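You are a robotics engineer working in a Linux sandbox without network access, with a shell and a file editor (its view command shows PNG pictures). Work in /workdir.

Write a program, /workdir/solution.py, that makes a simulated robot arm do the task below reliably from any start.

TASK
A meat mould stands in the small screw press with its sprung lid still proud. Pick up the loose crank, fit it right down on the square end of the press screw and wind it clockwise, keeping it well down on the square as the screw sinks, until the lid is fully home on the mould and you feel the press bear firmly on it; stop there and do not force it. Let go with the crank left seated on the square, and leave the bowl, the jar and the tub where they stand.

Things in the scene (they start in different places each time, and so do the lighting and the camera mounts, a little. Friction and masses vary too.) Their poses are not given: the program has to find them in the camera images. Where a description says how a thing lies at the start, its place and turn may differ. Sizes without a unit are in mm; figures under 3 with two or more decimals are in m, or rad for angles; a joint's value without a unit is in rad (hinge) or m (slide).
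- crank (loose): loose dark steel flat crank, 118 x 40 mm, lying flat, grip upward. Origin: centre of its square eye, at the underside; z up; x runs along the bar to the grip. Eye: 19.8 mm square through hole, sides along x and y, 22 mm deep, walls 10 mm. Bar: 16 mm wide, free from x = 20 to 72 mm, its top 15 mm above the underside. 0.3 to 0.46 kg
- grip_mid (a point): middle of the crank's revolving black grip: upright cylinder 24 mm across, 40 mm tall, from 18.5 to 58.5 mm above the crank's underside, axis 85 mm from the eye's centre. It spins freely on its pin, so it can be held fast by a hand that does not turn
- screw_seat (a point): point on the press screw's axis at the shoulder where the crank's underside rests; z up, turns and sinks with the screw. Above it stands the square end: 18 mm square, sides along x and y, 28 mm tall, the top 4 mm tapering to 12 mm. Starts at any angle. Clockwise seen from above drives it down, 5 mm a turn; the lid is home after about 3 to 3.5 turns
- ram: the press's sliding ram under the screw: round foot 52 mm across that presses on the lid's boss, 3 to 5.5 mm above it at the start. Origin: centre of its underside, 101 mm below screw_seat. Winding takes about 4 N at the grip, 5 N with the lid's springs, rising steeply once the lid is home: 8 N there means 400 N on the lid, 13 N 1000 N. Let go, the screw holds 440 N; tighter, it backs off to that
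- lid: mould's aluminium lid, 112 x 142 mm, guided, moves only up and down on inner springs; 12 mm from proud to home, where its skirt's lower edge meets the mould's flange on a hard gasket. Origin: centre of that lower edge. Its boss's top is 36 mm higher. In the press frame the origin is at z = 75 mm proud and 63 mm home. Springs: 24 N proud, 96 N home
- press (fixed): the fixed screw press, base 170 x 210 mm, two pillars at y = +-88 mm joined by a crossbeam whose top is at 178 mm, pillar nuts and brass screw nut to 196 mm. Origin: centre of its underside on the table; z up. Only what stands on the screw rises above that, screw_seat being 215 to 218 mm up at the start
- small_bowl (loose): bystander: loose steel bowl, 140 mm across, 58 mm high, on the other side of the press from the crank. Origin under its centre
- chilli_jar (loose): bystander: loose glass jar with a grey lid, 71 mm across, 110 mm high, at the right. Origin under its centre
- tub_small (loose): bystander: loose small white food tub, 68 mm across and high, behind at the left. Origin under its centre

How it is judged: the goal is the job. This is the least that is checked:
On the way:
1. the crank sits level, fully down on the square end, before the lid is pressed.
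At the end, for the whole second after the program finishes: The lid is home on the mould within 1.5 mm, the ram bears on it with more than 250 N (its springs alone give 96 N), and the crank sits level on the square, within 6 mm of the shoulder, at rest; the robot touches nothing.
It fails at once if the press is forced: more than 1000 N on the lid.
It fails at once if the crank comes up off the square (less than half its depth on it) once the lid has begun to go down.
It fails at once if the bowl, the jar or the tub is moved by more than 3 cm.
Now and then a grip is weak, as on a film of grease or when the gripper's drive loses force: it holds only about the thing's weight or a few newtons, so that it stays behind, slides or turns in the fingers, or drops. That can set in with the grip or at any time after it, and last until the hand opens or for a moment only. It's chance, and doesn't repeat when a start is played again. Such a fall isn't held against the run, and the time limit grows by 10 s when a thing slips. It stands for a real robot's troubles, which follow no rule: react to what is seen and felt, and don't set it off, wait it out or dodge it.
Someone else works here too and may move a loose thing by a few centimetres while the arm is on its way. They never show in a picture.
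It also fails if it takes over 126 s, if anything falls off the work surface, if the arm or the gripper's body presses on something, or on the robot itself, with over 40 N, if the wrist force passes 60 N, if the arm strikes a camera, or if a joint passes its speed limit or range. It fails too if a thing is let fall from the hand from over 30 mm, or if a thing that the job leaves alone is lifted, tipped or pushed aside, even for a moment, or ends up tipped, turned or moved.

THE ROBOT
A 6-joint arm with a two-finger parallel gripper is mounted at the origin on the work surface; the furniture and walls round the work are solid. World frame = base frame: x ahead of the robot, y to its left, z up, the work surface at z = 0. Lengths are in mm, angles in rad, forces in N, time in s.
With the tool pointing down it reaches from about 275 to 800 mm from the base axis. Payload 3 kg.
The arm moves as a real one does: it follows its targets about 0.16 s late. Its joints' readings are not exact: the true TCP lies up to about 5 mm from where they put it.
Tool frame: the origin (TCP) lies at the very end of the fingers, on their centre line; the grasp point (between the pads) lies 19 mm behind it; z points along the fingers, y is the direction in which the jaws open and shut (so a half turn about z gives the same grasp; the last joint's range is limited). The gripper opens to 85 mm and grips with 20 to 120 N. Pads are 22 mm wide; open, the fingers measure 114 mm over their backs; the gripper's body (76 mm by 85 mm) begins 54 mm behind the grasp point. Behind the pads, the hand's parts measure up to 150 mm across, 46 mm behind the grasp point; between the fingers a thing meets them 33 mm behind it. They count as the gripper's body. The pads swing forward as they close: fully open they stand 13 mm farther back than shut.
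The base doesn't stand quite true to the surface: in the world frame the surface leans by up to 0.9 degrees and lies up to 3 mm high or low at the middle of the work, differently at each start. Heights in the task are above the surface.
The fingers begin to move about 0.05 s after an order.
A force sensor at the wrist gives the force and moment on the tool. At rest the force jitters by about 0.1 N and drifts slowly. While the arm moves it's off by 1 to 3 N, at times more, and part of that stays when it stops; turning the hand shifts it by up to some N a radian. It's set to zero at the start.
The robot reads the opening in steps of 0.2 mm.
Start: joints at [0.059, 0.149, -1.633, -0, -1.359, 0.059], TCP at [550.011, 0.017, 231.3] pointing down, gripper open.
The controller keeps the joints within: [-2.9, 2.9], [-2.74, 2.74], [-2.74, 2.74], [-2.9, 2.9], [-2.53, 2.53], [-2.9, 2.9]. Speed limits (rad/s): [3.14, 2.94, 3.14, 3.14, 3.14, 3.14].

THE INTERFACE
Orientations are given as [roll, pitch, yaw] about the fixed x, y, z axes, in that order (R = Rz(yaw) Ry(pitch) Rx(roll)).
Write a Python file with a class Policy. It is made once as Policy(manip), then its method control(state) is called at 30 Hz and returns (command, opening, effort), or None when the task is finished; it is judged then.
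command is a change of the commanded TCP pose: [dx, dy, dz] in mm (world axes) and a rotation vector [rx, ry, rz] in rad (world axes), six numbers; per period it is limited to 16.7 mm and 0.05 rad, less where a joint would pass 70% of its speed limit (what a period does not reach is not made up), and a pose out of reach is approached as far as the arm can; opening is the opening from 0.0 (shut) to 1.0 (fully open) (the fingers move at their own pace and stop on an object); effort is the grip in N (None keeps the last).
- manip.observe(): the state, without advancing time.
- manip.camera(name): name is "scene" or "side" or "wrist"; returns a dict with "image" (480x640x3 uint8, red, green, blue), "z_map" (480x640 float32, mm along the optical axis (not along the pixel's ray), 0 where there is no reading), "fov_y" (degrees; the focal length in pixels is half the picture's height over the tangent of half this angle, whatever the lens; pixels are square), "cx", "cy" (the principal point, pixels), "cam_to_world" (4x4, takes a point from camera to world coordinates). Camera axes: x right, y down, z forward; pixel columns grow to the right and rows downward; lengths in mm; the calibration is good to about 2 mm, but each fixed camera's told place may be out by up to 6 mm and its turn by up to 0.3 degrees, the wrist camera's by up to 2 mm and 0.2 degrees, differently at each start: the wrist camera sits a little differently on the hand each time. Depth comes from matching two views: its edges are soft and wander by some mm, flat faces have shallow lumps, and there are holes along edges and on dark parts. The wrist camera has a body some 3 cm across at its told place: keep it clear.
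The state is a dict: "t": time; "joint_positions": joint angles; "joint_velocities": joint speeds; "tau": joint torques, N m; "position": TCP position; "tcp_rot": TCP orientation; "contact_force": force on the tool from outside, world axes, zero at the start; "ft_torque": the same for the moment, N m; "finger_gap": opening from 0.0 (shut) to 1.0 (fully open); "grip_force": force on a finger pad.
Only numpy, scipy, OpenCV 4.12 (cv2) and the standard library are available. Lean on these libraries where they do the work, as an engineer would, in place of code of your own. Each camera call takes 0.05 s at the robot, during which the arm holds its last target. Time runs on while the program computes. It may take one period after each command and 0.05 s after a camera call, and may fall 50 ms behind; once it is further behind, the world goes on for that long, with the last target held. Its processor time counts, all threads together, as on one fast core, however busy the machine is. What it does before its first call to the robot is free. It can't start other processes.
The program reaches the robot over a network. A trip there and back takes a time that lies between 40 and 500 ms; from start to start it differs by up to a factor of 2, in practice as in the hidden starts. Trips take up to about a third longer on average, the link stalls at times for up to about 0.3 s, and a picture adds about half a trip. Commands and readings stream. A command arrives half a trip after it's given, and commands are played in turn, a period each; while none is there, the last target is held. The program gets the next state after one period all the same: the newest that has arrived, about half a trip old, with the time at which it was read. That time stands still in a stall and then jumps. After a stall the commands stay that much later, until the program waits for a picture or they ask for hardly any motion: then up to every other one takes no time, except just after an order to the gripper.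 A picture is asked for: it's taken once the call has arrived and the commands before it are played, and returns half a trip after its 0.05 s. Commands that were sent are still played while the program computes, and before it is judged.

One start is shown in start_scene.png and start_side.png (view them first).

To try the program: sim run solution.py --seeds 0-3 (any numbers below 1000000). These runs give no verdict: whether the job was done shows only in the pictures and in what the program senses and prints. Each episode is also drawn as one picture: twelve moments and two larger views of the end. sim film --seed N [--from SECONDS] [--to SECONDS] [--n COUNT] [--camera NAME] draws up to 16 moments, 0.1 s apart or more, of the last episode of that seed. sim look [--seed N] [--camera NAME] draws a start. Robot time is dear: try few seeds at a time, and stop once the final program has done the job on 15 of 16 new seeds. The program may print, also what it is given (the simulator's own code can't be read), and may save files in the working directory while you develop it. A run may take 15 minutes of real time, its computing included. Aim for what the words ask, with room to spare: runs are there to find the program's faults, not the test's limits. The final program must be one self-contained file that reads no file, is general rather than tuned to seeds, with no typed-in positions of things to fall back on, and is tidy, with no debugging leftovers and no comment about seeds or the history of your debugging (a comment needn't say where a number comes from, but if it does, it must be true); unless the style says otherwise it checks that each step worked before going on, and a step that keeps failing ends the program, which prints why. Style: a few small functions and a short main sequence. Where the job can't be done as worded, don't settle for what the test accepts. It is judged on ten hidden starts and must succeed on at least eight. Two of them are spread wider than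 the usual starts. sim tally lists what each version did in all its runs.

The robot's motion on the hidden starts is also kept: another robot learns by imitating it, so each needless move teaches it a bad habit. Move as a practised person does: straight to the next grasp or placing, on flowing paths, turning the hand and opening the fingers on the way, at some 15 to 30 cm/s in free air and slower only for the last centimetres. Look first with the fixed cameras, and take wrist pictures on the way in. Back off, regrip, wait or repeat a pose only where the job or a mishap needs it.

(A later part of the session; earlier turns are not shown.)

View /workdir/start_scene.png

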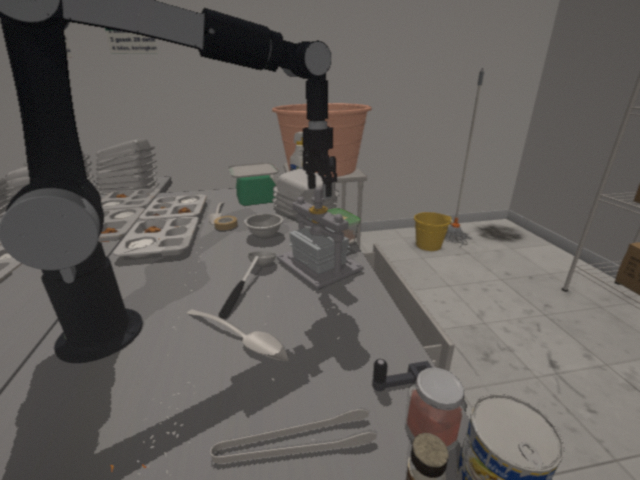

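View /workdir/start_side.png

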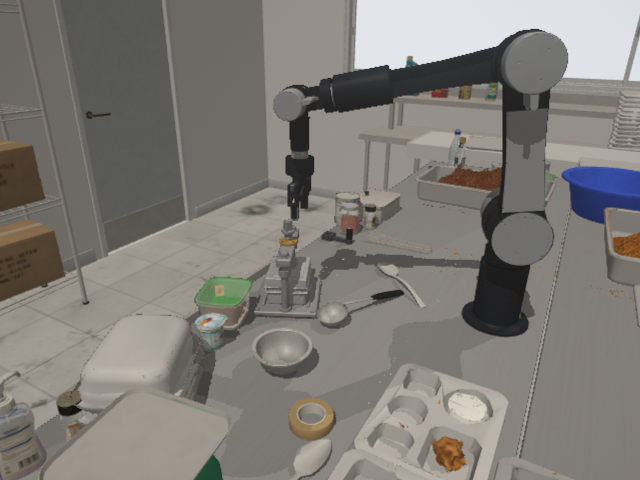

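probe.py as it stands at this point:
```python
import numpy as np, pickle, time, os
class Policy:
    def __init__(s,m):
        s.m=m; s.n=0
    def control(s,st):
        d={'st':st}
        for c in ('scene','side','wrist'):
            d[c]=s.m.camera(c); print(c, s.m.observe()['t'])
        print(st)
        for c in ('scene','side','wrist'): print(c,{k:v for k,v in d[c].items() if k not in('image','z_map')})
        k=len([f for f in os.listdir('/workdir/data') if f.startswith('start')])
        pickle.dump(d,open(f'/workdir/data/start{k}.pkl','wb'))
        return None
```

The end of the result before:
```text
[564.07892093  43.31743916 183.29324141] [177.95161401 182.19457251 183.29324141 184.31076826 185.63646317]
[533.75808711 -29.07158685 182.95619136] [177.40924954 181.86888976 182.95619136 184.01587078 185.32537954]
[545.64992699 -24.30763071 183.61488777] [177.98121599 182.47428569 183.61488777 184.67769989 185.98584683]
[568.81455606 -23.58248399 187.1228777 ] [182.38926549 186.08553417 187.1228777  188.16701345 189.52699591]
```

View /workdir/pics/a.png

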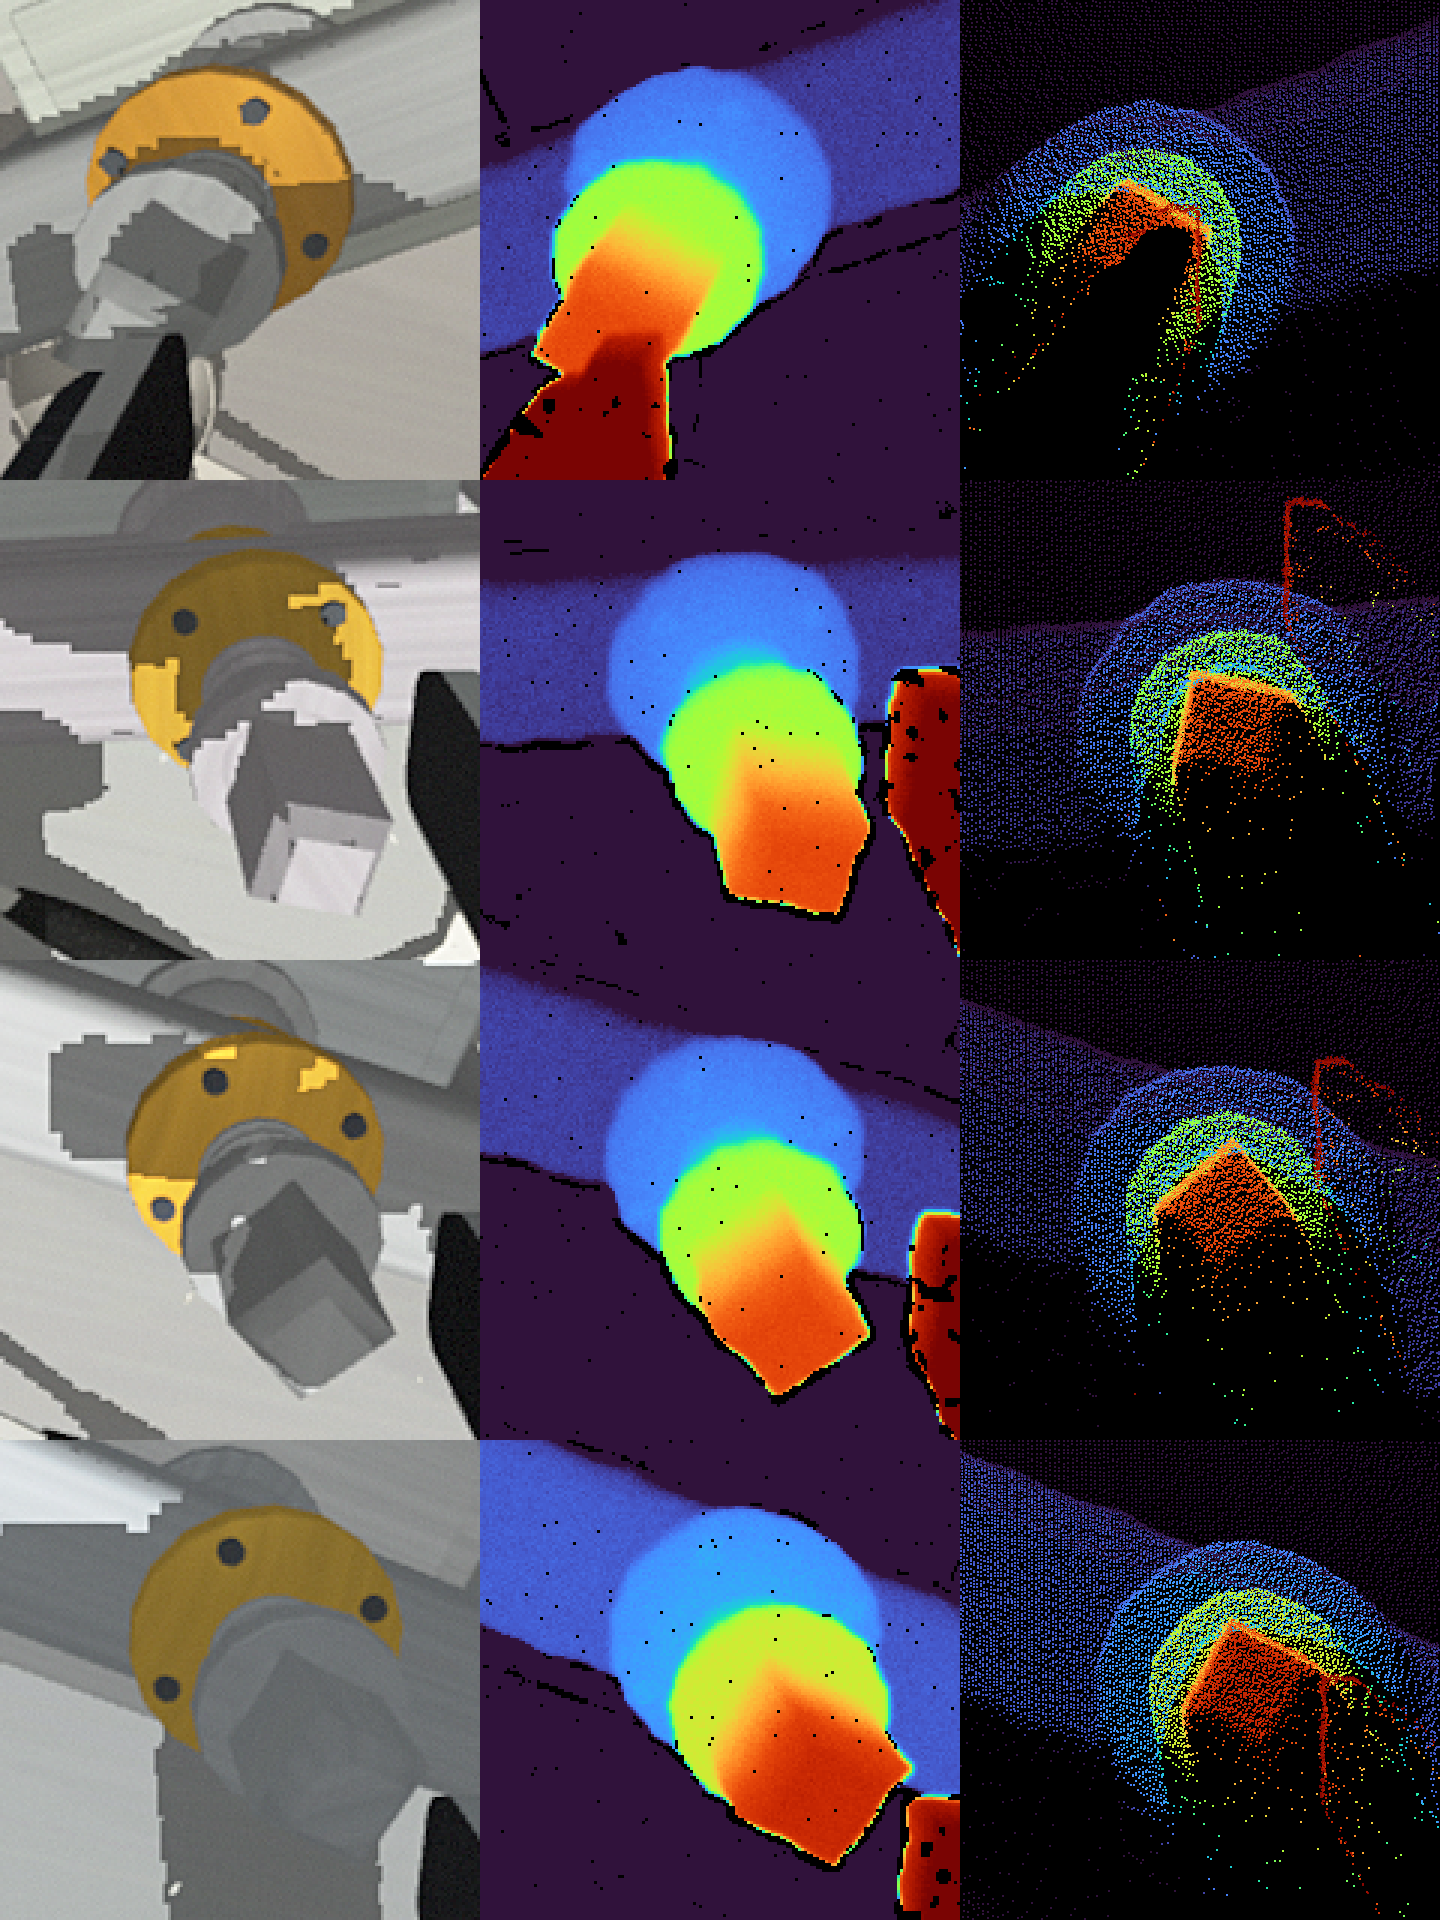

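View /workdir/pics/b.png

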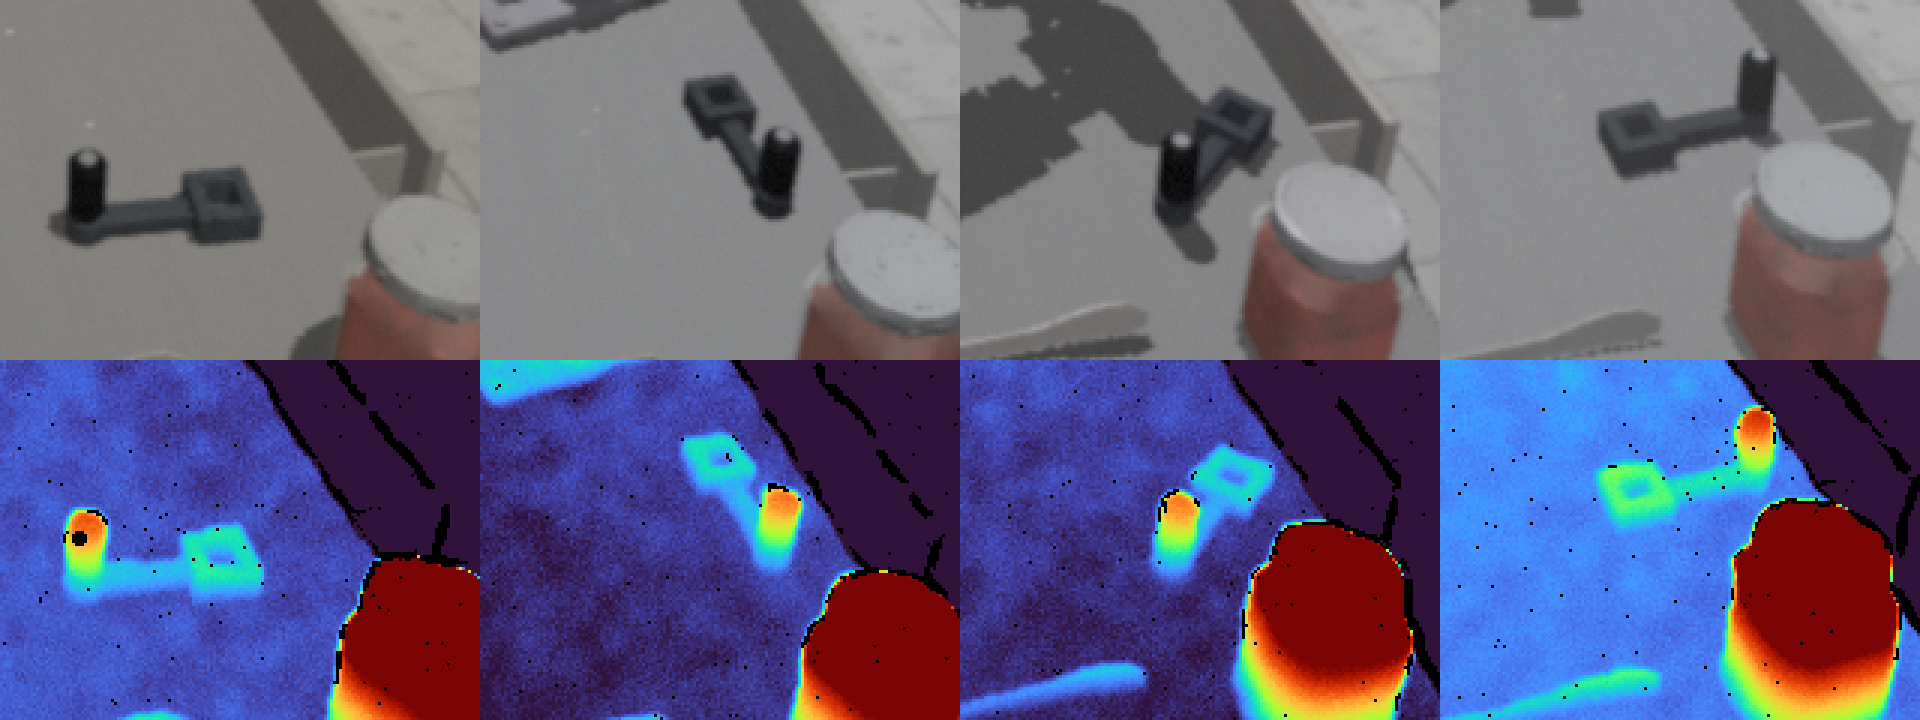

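```bash
cd /workdir; cat > per.py <<'E'
"""Fit the loose crank on the press screw and wind the mould's lid home.

Lengths are in mm, forces in N, angles in rad. A pose is a 4x4 matrix in the world frame.
"""
from collections import deque, namedtuple

import cv2
import numpy as np
from scipy import ndimage
from scipy.optimize import least_squares
from scipy.spatial.transform import Rotation

DT = 1 / 30
FULL_GAP = 85.0
CRANK_RADIUS = 85.0
SQUARE_HEIGHT = 28.0
BEAM_TOP = 178.0
SEAT_HOME = 200.0       # screw_seat above the table with the lid home: 63 + 36 + 101
PITCH = 5.0

View = namedtuple("View", "points colours eye")


# ---------------------------------------------------------------- geometry

def pose(position=(0, 0, 0), rotvec=(0, 0, 0)):
    T = np.eye(4)
    T[:3, :3] = Rotation.from_rotvec(rotvec).as_matrix()
    T[:3, 3] = position
    return T


def turned(angle):
    return pose(rotvec=(0, 0, angle))


def local(T, points):
    return (points - T[:3, 3]) @ T[:3, :3]


def heading(T):
    return np.arctan2(T[1, 0], T[0, 0])


def wrap(angle):
    return (angle + np.pi) % (2 * np.pi) - np.pi


# ---------------------------------------------------------------- seeing

def to_view(shot):
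    """Coloured world points of a picture, without the smeared ones along depth edges."""
    z = shot["z_map"]
    focal = z.shape[0] / 2 / np.tan(np.radians(shot["fov_y"]) / 2)
    kernel = np.ones((3, 3), np.uint8)
    step = cv2.dilate(z, kernel) - cv2.erode(np.where(z > 0, z, np.float32(1e6)), kernel)
    v, u = np.nonzero((z > 0) & (z < 1600) & (step < 4 + 8 * z / focal))
    rays = np.column_stack([(u - shot["cx"]) / focal, (v - shot["cy"]) / focal, np.ones(len(u))])
    T = shot["cam_to_world"]
    return View(rays * z[v, u, None] @ T[:3, :3].T + T[:3, 3], shot["image"][v, u], T[:3, 3])


def thin(points, count):
    return points[::max(1, len(points) // count)]


def find_table(view):
    """Frame on the work surface, z along its normal."""
    p = thin(view.points, 20000)
    p = p[(np.abs(p[:, 2]) < 20) & (np.hypot(p[:, 0], p[:, 1]) < 850)]
    A = np.column_stack([p[:, :2], np.ones(len(p))])
    plane = np.array([0, 0, np.median(p[:, 2])])
    for band in (10, 6, 4, 3, 2, 2):
        on = np.abs(A @ plane - p[:, 2]) < band
        plane = np.linalg.lstsq(A[on], p[on, 2], rcond=None)[0]
    return pose((0, 0, plane[2]), (plane[1], -plane[0], 0))


def prism(across, z, bottom, top):
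    """Signed distance to an upright prism, given the signed distance to its outline."""
    along = np.maximum(bottom - z, z - top)
    return np.hypot(np.maximum(across, 0), np.maximum(along, 0)) + np.minimum(np.maximum(across, along), 0)


def crank_parts(p):
    """Signed distances to the crank's eye, bar and grip, in its own frame."""
    x, y, z = p.T
    ring = np.abs(np.maximum(np.abs(x), np.abs(y)) - 14.95) - 5.05
    from_pin = np.hypot(x - CRANK_RADIUS, y)
    bar = np.minimum(np.maximum(np.abs(x - 50) - 35, np.abs(y) - 8), from_pin - 13)
    return np.array([prism(ring, z, 0, 22), prism(bar, z, 0, 15), prism(from_pin - 12, z, 15, 58.5)])


def crank_distance(p):
    return crank_parts(p).min(axis=0)


def screw_distance(p):
    """Signed distance to the tapered square and the shoulder under it, in the seat's frame."""
    x, y, z = p.T
    side = np.maximum(np.abs(x), np.abs(y)) - 9
    square = np.maximum(prism(side, z, -5, SQUARE_HEIGHT), 0.8 * side + 0.6 * (z - 24))
    return np.minimum(square, prism(np.hypot(x, y) - 16, z, -5, 0))


def fit(distance, points, guess, free, scale):
    """Move a model along or about the `free` axes (x, y, z, rx, ry, rz) onto the points."""
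    p = local(guess, points)

    def change(values):
        full = np.zeros(6)
        full[list(free)] = values
        return pose(full[:3], full[3:] / 50)

    result = least_squares(lambda values: distance(local(change(values), p)), np.zeros(len(free)),
                           loss="cauchy", f_scale=scale, x_scale=3.0, ftol=1e-4, max_nfev=25)
    return guess @ change(result.x), result.cost


def find_press(view, table):
    """Rough pose of the screw's seat, from the brass nut under it. None if it is not seen."""
    p = local(table, view.points)
    high = (p[:, 2] > BEAM_TOP - 5) & (p[:, 2] < BEAM_TOP + 20)
    r, g, b = view.colours[high].T.astype(float)
    brass = p[high][(r > 1.15 * g) & (g > 1.6 * b), :2]
    if len(brass) < 8:
        return None
    brass = brass[np.linalg.norm(brass - np.median(brass, axis=0), axis=1) < 45]
    centre, _ = cv2.minEnclosingCircle(brass.astype(np.float32))
    return table @ pose((*centre, 216.5))


def find_screw(view, guess):
    """Pose of the screw's seat, turned as the square is. None if too little of it is seen."""
    seat = guess
    for reach, starts in ((26, (-0.5, 0, 0.5)), (18, (0,))):
        p = local(seat, view.points)
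        near = view.points[(np.hypot(p[:, 0], p[:, 1]) < reach) & (p[:, 2] > -5) & (p[:, 2] < 31)]
        if len(near) < 200:
            return None
        fits = [fit(screw_distance, thin(near, 700), seat @ turned(a), (0, 1, 2, 5), reach / 30) for a in starts]
        seat = min(fits, key=lambda f: f[1])[0]
    p = local(seat, near)
    on = np.abs(screw_distance(p)) < 1.0
    sides = on & (p[:, 2] > 3) & (p[:, 2] < 24)
    print('   screw', len(near), on.mean().round(2), sides.sum())
    return seat if on.mean() > 0.6 and sides.sum() > 80 else None


def crank_points(view, crank, margin):
    p = local(crank, view.points)
    near = ((np.abs(p[:, 0] - 39) < 59 + margin) & (np.abs(p[:, 1]) < 20 + margin)
            & (p[:, 2] > 6) & (p[:, 2] < 60 + margin))
    return view.points[near][crank_distance(p[near]) < margin]


def find_crank(view, table):
    """Pose of the crank lying grip up on the table. None if it is not seen."""
    p = local(table, view.points)
    dark = view.colours.max(axis=1) < 0.8 * np.median(view.colours[np.abs(p[:, 2]) < 3][::20].max(axis=1))
    raised = (p[:, 2] > 6) & (p[:, 2] < 90) & (np.hypot(p[:, 0], p[:, 1]) < 850) & (p[:, 0] > 0)
    p, dark = p[raised], dark[raised]
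    posts = p[dark & (p[:, 2] > 35)]
    cells = ((posts[:, :2] + 850) / 5).astype(int)
    grid = np.zeros((340, 340), bool)
    grid[tuple(cells.T)] = True
    labels = ndimage.label(grid, np.ones((3, 3)))[0][tuple(cells.T)]
    best, best_score = None, 0.7
    for label in np.nonzero(np.bincount(labels) > 12)[0]:
        post = posts[labels == label]
        centre = np.median(post[:, :2], axis=0)
        if not 48 < np.percentile(post[:, 2], 95) < 66 or np.percentile(np.linalg.norm(post[:, :2] - centre, axis=1), 90) > 22:
            continue
        near = p[np.linalg.norm(p[:, :2] - centre, axis=1) < 120]
        few = thin(near, 1500)
        starts = [pose((*centre, 0), (0, 0, a)) @ pose((-CRANK_RADIUS, 0, 0)) for a in np.arange(0, 2 * np.pi, 0.15)]
        crank = table @ max(starts, key=lambda T: np.sum(crank_distance(local(T, few)) < 4))
        patch = View(near @ table[:3, :3].T + table[:3, 3], None, view.eye)
        for margin in (14, 6):
            points = crank_points(patch, crank, margin)
            crank, _ = fit(crank_distance, thin(points, 600), crank, (0, 1, 5), margin / 6)
        on = np.abs(crank_parts(local(crank, crank_points(patch, crank, 12)))) < 3
        score = on.any(axis=0).mean()
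        print('   crank', centre.round(), score.round(2), on.sum(axis=1))
        if score > best_score and on.sum(axis=1).min() > 20:
            best, best_score = crank, score
    return best
E
cat > t1.py <<'E'
from per import *
import pickle,time,glob
np.set_printoptions(precision=2,suppress=True)
def sh(T): return None if T is None else (T[:3,3], round(np.degrees(heading(T)),1))
for k in range(4):
    d=pickle.load(open(f'data/start{k}.pkl','rb'))
    for c in ('scene','side','wrist'):
        t=time.process_time(); v=to_view(d[c]); t1=time.process_time(); T=find_table(v); t2=time.process_time()
        cr=find_crank(v,T);t3=time.process_time(); pr=find_press(v,T);t4=time.process_time()
        s=find_screw(v,pr) if c=='wrist' else None; t5=time.process_time()
        print(k,c,'n',T[:3,2]*57.3,T[2,3],'crank',sh(cr),'press',sh(pr),'screw',sh(s),np.diff([t,t1,t2,t3,t4,t5]))
        if s is not None:
            p=local(s,v.points); r=np.hypot(p[:,0],p[:,1]); b=p[(r>30)&(r<65)&(abs(p[:,2]+38.5)<5),2]
            print('  seat above table',local(T,s[:3,3])[2],'via beam',178-np.median(b))
E
OMP_NUM_THREADS=1 OPENBLAS_NUM_THREADS=1 python3 t1.py
```

```text
   crank [ 424. -333.] 0.86 [386 291 243]
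0 scene n [ 0.66 -0.16 57.3 ] 3.8485719230708355 crank (array([ 505.56, -360.31,   -2.97]), np.float64(154.6)) press (array([550.85,  45.44, 214.18]), np.float64(0.0)) screw None [0.03 0.01 0.05 0.01 0.  ]
0 side n [ 0.82  0.14 57.29] 7.240088283047567 crank None press (array([550.76,  68.56, 215.74]), np.float64(-0.0)) screw None [0.02 0.01 0.01 0.   0.  ]
   crank [ 426. -318.] 1.0 [ 604 1071  914]
   crank [470. 271.] 0.44 [991   1 225]
   screw 3205 0.9 861
0 wrist n [ 1.29  0.15 57.29] 9.557696702012159 crank (array([ 500.98, -353.78,   -0.77]), np.float64(161.4)) press (array([552.56,  53.59, 213.56]), np.float64(-0.0)) screw (array([551.89,  53.42, 212.77]), np.float64(-31.5)) [0.03 0.01 0.09 0.01 0.06]
  seat above table 215.6879543652082 via beam 215.78028926928818
   crank [ 548. -357.] 0.98 [286 231 244]
1 scene n [-0.97 -0.09 57.29] -13.870485057580506 crank (array([ 570.23, -265.13,   -4.61]), np.float64(-100.3)) press (array([513.8 , -36.48, 211.33]), np.float64(-0.0)) screw None [0.01 0.01 0.04 0.   0.  ]
1 side n [-0.89  0.04 57.29] -6.8227112338682945 crank None press (array([516.89, -24.86, 217.78]), np.float64(0.0)) screw None [0.01 0.01 0.01 0.   0.  ]
   crank [503. 321.] 0.41 [927 532 176]
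   screw 3738 0.92 1261
1 wrist n [-0.27 -0.19 57.3 ] -5.963645632837987 crank None press (array([521.75, -35.37, 212.89]), np.float64(-0.0)) screw (array([521.2 , -34.66, 212.75]), np.float64(-11.7)) [0.02 0.01 0.07 0.01 0.05]
  seat above table 216.35557184885613 via beam 216.3302735687432
   crank [ 479. -374.] 0.98 [343 199 242]
   crank [562. 357.] 0.38 [26  0 40]
2 scene n [-0.21 -0.89 57.29] -2.6720458190532144 crank (array([ 561.01, -326.74,   -5.67]), np.float64(-153.4)) press (array([525.68, -30.15, 215.35]), np.float64(-0.0)) screw None [0.01 0.01 0.07 0.   0.  ]
   crank [580. 323.] 0.47 [106 132  76]
   crank [653. 328.] 0.41 [100  28 110]
2 side n [-0.37 -0.89 57.29] -11.272401530268713 crank None press (array([540.98, -16.44, 208.52]), np.float64(-0.0)) screw None [0.01 0.01 0.08 0.   0.  ]
   crank [458. 317.] 0.51 [  0 657 667]
   screw 3551 0.93 1003
2 wrist n [ 0.37 -0.35 57.3 ] 0.7989679333302439 crank None press (array([533.24, -29.1 , 213.7 ]), np.float64(0.0)) screw (array([532.96, -28.81, 213.12]), np.float64(41.0)) [0.03 0.01 0.06 0.01 0.05]
  seat above table 215.91881991587655 via beam 216.02047303360683
   crank [ 568. -336.] 0.98 [392 227 203]
   crank [652. 302.] 0.47 [ 9  8 29]
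3 scene n [ 0.21 -0.76 57.29] 9.946553044480307 crank (array([ 492.06, -312.8 ,    3.98]), np.float64(-10.5)) press (array([553.84, -48.29, 223.78]), np.float64(0.0)) screw None [0.01 0.01 0.06 0.   0.  ]
   crank [417. 276.] 0.43 [122 108  59]
   crank [522. 295.] 0.41 [ 85 126  82]
3 side n [ 0.27 -0.63 57.3 ] -3.470539511003814 crank None press (array([558.59, -29.25, 210.06]), np.float64(0.0)) screw None [0.01 0.01 0.08 0.   0.  ]
   screw 4191 0.93 1175
3 wrist n [ 0.58 -0.49 57.29] 6.453790389812948 crank None press (array([557.53, -32.68, 217.05]), np.float64(0.0)) screw (array([556.61, -32.19, 218.29]), np.float64(62.4)) [0.02 0.01 0.03 0.01 0.06]
  seat above table 217.73118133629765 via beam 217.62499789597015
```

```bash
cd /workdir; cat > mot.py <<'E'


def find_held_crank(view, hand, guess):
    """Pose of the crank between the shut fingers, where it may have slid or swung."""
    h = local(hand, view.points)
    keep = (np.abs(h[:, 0]) > 14) & (np.abs(h[:, 0]) < 90) & (np.abs(h[:, 1]) < 24) & (np.abs(h[:, 2] + 15) < 55)
    patch = View(view.points[keep], None, view.eye)
    crank = guess
    for margin in (14, 5):
        points = crank_points(patch, crank, margin)
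        crank, _ = fit(crank_distance, thin(points, 800), crank, range(6), margin / 8)
    on = np.abs(crank_parts(local(crank, crank_points(patch, crank, 12)))) < 1.5
    print('   held', on.any(axis=0).mean().round(2), on.sum(axis=1))
    return crank


# ---------------------------------------------------------------- moving

FLIP = pose(rotvec=(np.pi, 0, 0))


def raised(T, height):
    return T[:3, 3] + (0, 0, height)


def rounded_path(corners, radius):
    points, s = [corners[0]], np.linspace(0, 1, 15)[:, None]
    for a, b, c in zip(corners, corners[1:], corners[2:]):
        enter, leave = (b + (n - b) * min(0.5, radius / max(np.linalg.norm(n - b), 1e-6)) for n in (a, c))
        points.extend((1 - s) ** 2 * enter + 2 * s * (1 - s) * b + s ** 2 * leave)
    return np.array(points + [corners[-1]])


class Arm:
    def __init__(self, manip):
        self.manip = manip
        self.state = manip.observe()
        self.target = self.hand
        self.opening, self.effort = FULL_GAP, 60.0
        self.tag = ''

    @property
    def hand(self):
        return pose(self.state["position"], Rotation.from_euler("xyz", self.state["tcp_rot"]).as_rotvec())

    @property
    def gap(self):
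        return self.state["finger_gap"] * FULL_GAP

    @property
    def force(self):
        return np.asarray(self.state["contact_force"])

    def look(self, name):
        return to_view(self.manip.camera(name))

    def step(self, target):
        turn = Rotation.from_matrix(target[:3, :3] @ self.target[:3, :3].T).as_rotvec()
        command = np.concatenate([target[:3, 3] - self.target[:3, 3], turn])
        self.target = target
        yield command, self.opening / FULL_GAP, self.effort

    def hold(self, seconds):
        for _ in range(round(seconds / DT)):
            yield from self.step(self.target)

    def move(self, goal, vias=(), speed=330.0, radius=60.0):
        start = self.target
        path = rounded_path([start[:3, 3], *vias, goal[:3, 3]], radius)
        along = np.concatenate([[0], np.cumsum(np.linalg.norm(np.diff(path, axis=0), axis=1))])
        turn = Rotation.from_matrix(start[:3, :3].T @ goal[:3, :3]).as_rotvec()
        duration = max(1.875 * along[-1] / speed, 1.875 * np.linalg.norm(turn) / 1.4, np.sqrt(along[-1] / 150), DT)
        for u in np.linspace(0, 1, int(duration / DT) + 2)[1:]:
            s = u ** 3 * (10 - 15 * u + 6 * u * u)
            T = start @ pose(rotvec=s * turn)
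            T[:3, 3] = [np.interp(s * along[-1], along, c) for c in path.T]
            yield from self.step(T)


def main(arm):
    scene = arm.look("scene"); wrist = arm.look("wrist")
    crank = find_crank(scene, find_table(scene))
    table = find_table(wrist)
    seat = find_screw(wrist, find_press(wrist, table))
    hold = pose((36, 0, 4))
    if abs(wrap(heading(crank))) > np.pi / 2: hold = hold @ turned(np.pi)
    hold = hold @ FLIP
    hover = pose((0, 0, 85)) @ crank @ hold
    d = hover[:3, 3] - seat[:3, 3]; d[2] = 0; d /= np.linalg.norm(d)
    arm.tag = 'approach'
    yield from arm.move(hover, [raised(arm.target, 45), raised(seat, 60) + 170 * d])
    view = arm.look("wrist")
    crank = find_crank(view, find_table(view))
    arm.opening = 60; arm.tag = 'descend'
    yield from arm.move(crank @ hold, [raised(crank @ hold, 45)], 200)
    arm.opening = 0; arm.tag = 'close'
    yield from arm.hold(1.4)
    arm.tag = 'carry'
    goals = [seat @ turned(k * np.pi / 2) for k in range(4)]
    goals = [g for g in goals if abs(wrap(heading(g @ hold) - np.arctan2(-d[1], -d[0]))) < 1.7]
    seat = min(goals, key=lambda g: abs(wrap(heading(g @ hold) - heading(arm.target))))
    side = (seat @ hold)[:3, 1]; side = side * np.sign(side @ d)
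    stand = pose(60 * side + (0, 0, 45)) @ seat @ hold
    yield from arm.move(stand, [raised(arm.target, 60), raised(seat, 35) + 190 * d])
    arm.tag = 'look'
    yield from arm.hold(0.2)
    view = arm.look("wrist")
    hand = arm.target
    held = find_held_crank(view, hand, hand @ np.linalg.inv(hold))
    s2 = find_screw(view, seat)
    h2 = np.linalg.inv(held) @ hand
    print('hold', hold.round(3), h2.round(3), 'seat', (np.linalg.inv(seat) @ s2).round(3), sep='\n')
    seat = s2 @ turned(round(wrap(heading(seat) - heading(s2)) / (np.pi / 2)) * np.pi / 2)
    hold = h2
    arm.tag = 'over'
    yield from arm.move(seat @ pose((0, 0, 31)) @ hold, [raised(seat @ hold, 45)], 150)
    yield from arm.hold(0.8)
    f0 = arm.force
    arm.tag = 'insert'
    for z in np.arange(31, -3, -0.25):
        yield from arm.step(seat @ pose((0, 0, z)) @ hold)
        if np.linalg.norm(arm.force - f0) > 10: break
    print('stopped', z)
    arm.tag = 'seated'
    yield from arm.hold(1.0)
    arm.look("wrist")
    arm.opening = 50; arm.tag = 'open'
    yield from arm.hold(1.5)
    arm.look("wrist")
    g = hold.copy(); g[:3, 3] += (49, 0, 20)
    arm.tag = 'shift'
    yield from arm.move(seat @ g, [], 150)
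    yield from arm.hold(0.8)
    arm.look("wrist")
    arm.opening = 0; arm.effort = 40; arm.tag = 'close2'
    yield from arm.hold(1.5)
    arm.look("wrist")
    p0 = local(seat, arm.target[:3, 3]); a0 = np.arctan2(p0[1], p0[0]); R = arm.target.copy()
    print('p0', p0)
    arm.tag = 'wind'
    a = 0; v = 0
    top = local(table, seat[:3, 3])[2]; home = (top - 200) / 5 * 2 * np.pi
    print('top', top, 'home', home)
    f0 = arm.force
    while a < home + 2:
        v = min(v + 4, 100 if a < home - 1.5 else 12)
        a += v * DT / 85
        q = np.array([85 * np.cos(a0 - a), 85 * np.sin(a0 - a), 0]) + p0 - np.array([85 * np.cos(a0), 85 * np.sin(a0), 0]) - (0, 0, a / 2 / np.pi * 5)
        T = R.copy(); T[:3, 3] = seat[:3, :3] @ q + seat[:3, 3]
        yield from arm.step(T)
        f = (arm.force - f0) @ seat[:3, :3]; m = local(seat, arm.state['position']); b = np.arctan2(m[1], m[0])
        ft = -f[0] * np.sin(b) + f[1] * np.cos(b)
        if np.linalg.norm(f) > 35 or (a > home - 1 and ft > 11): break
    arm.seat = seat
    print('end', a, f)
    arm.tag = 'stop'
    yield from arm.hold(1.5)
    arm.look("wrist")
    arm.opening = 60; arm.tag = 'open2'
    yield from arm.hold(1.5)
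    yield from arm.move(pose((0, 0, 60)) @ arm.target)
    yield from arm.hold(0.5)
    arm.look("wrist")


class Policy:
    def __init__(self, manip):
        self.arm = Arm(manip)
        self.steps = main(self.arm)

    def control(self, state):
        self.arm.state = state
        return next(self.steps, None)
E
cat > dbg.py <<'E'


import pickle, os, sys, traceback
_Base = Policy
class _M:
    def __init__(s, m, shots): s.m = m; s.shots = shots; s.arm = None
    def observe(s): return s.m.observe()
    def camera(s, n):
        c = s.m.camera(n); s.shots.append((n, c, s.m.observe(), s.arm.target.copy())); return c
class Policy(_Base):
    def __init__(s, m):
        s.log = []; s.shots = []; mm = _M(m, s.shots)
        _Base.__init__(s, mm); mm.arm = s.arm
    def control(s, st):
        try: r = _Base.control(s, st)
        except Exception: traceback.print_exc(file=sys.stdout); r = None
        names = []; g = s.steps
        while g is not None and hasattr(g, 'gi_code'): names.append(g.gi_code.co_name); g = g.gi_yieldfrom
        s.log.append((st, s.arm.target.copy(), s.arm.opening, getattr(s.arm, 'tag', '/'.join(names[1:-1]))))
        if r is None:
            k = len([f for f in os.listdir('/workdir/data') if f.startswith('run')])
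            pickle.dump(dict(log=s.log, shots=s.shots, seat=getattr(s.arm, 'seat', None)), open(f'/workdir/data/run{k}.pkl', 'wb'))
            print('saved run', k)
        return r
E
cat per.py mot.py dbg.py > exp.py; sim run exp.py --seeds 0
```

```text
seed 0: ran (34.95 s, 0.39 s of it while the program computed)
  peaks (forces smoothed over 0.04 s; joint_speed as a share of its limit): {'wrist_N': 43.73, 'joint_speed': 0.19}
  printed:
       crank [ 568. -336.] 0.98 [392 227 203]
       crank [652. 302.] 0.47 [ 9  8 29]
       screw 4188 0.93 1175
       crank [ 523. -119.] 0.39 [2208  399 1344]
       crank [ 575. -329.] 0.99 [2673 1448 1177]
       held 0.83 [2498  754 3782]
       screw 2415 0.92 758
    hold
    [[ 1.  0.  0. 36.]
     [ 0. -1. -0.  0.]
     [ 0.  0. -1.  4.]
     [ 0.  0.  0.  1.]]
    [[ 1.0000e+00 -2.0000e-03 -2.0000e-03  3.6494e+01]
     [-2.0000e-03 -1.0000e+00 -1.0000e-02  1.9650e+00]
     [-2.0000e-03  1.0000e-02 -1.0000e+00  3.9260e+00]
     [ 0.0000e+00  0.0000e+00  0.0000e+00  1.0000e+00]]
    seat
    [[ 1.000e+00  1.000e-03  0.000e+00 -2.190e-01]
     [-1.000e-03  1.000e+00  0.000e+00 -1.487e+00]
     [-0.000e+00  0.000e+00  1.000e+00  3.450e-01]
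     [ 0.000e+00  0.000e+00  0.000e+00  1.000e+00]]
    stopped -2.75
    p0 [85.49449993  1.96511771 23.926025  ]
    top 218.02058947922205 home 22.64534060851261
    end 4.58823529411764 [-28.16315112  13.12298497  19.58592881]
    saved run 0
seed 0 drawn, picture: /workdir/pics/film_5_0.png
1 run
```

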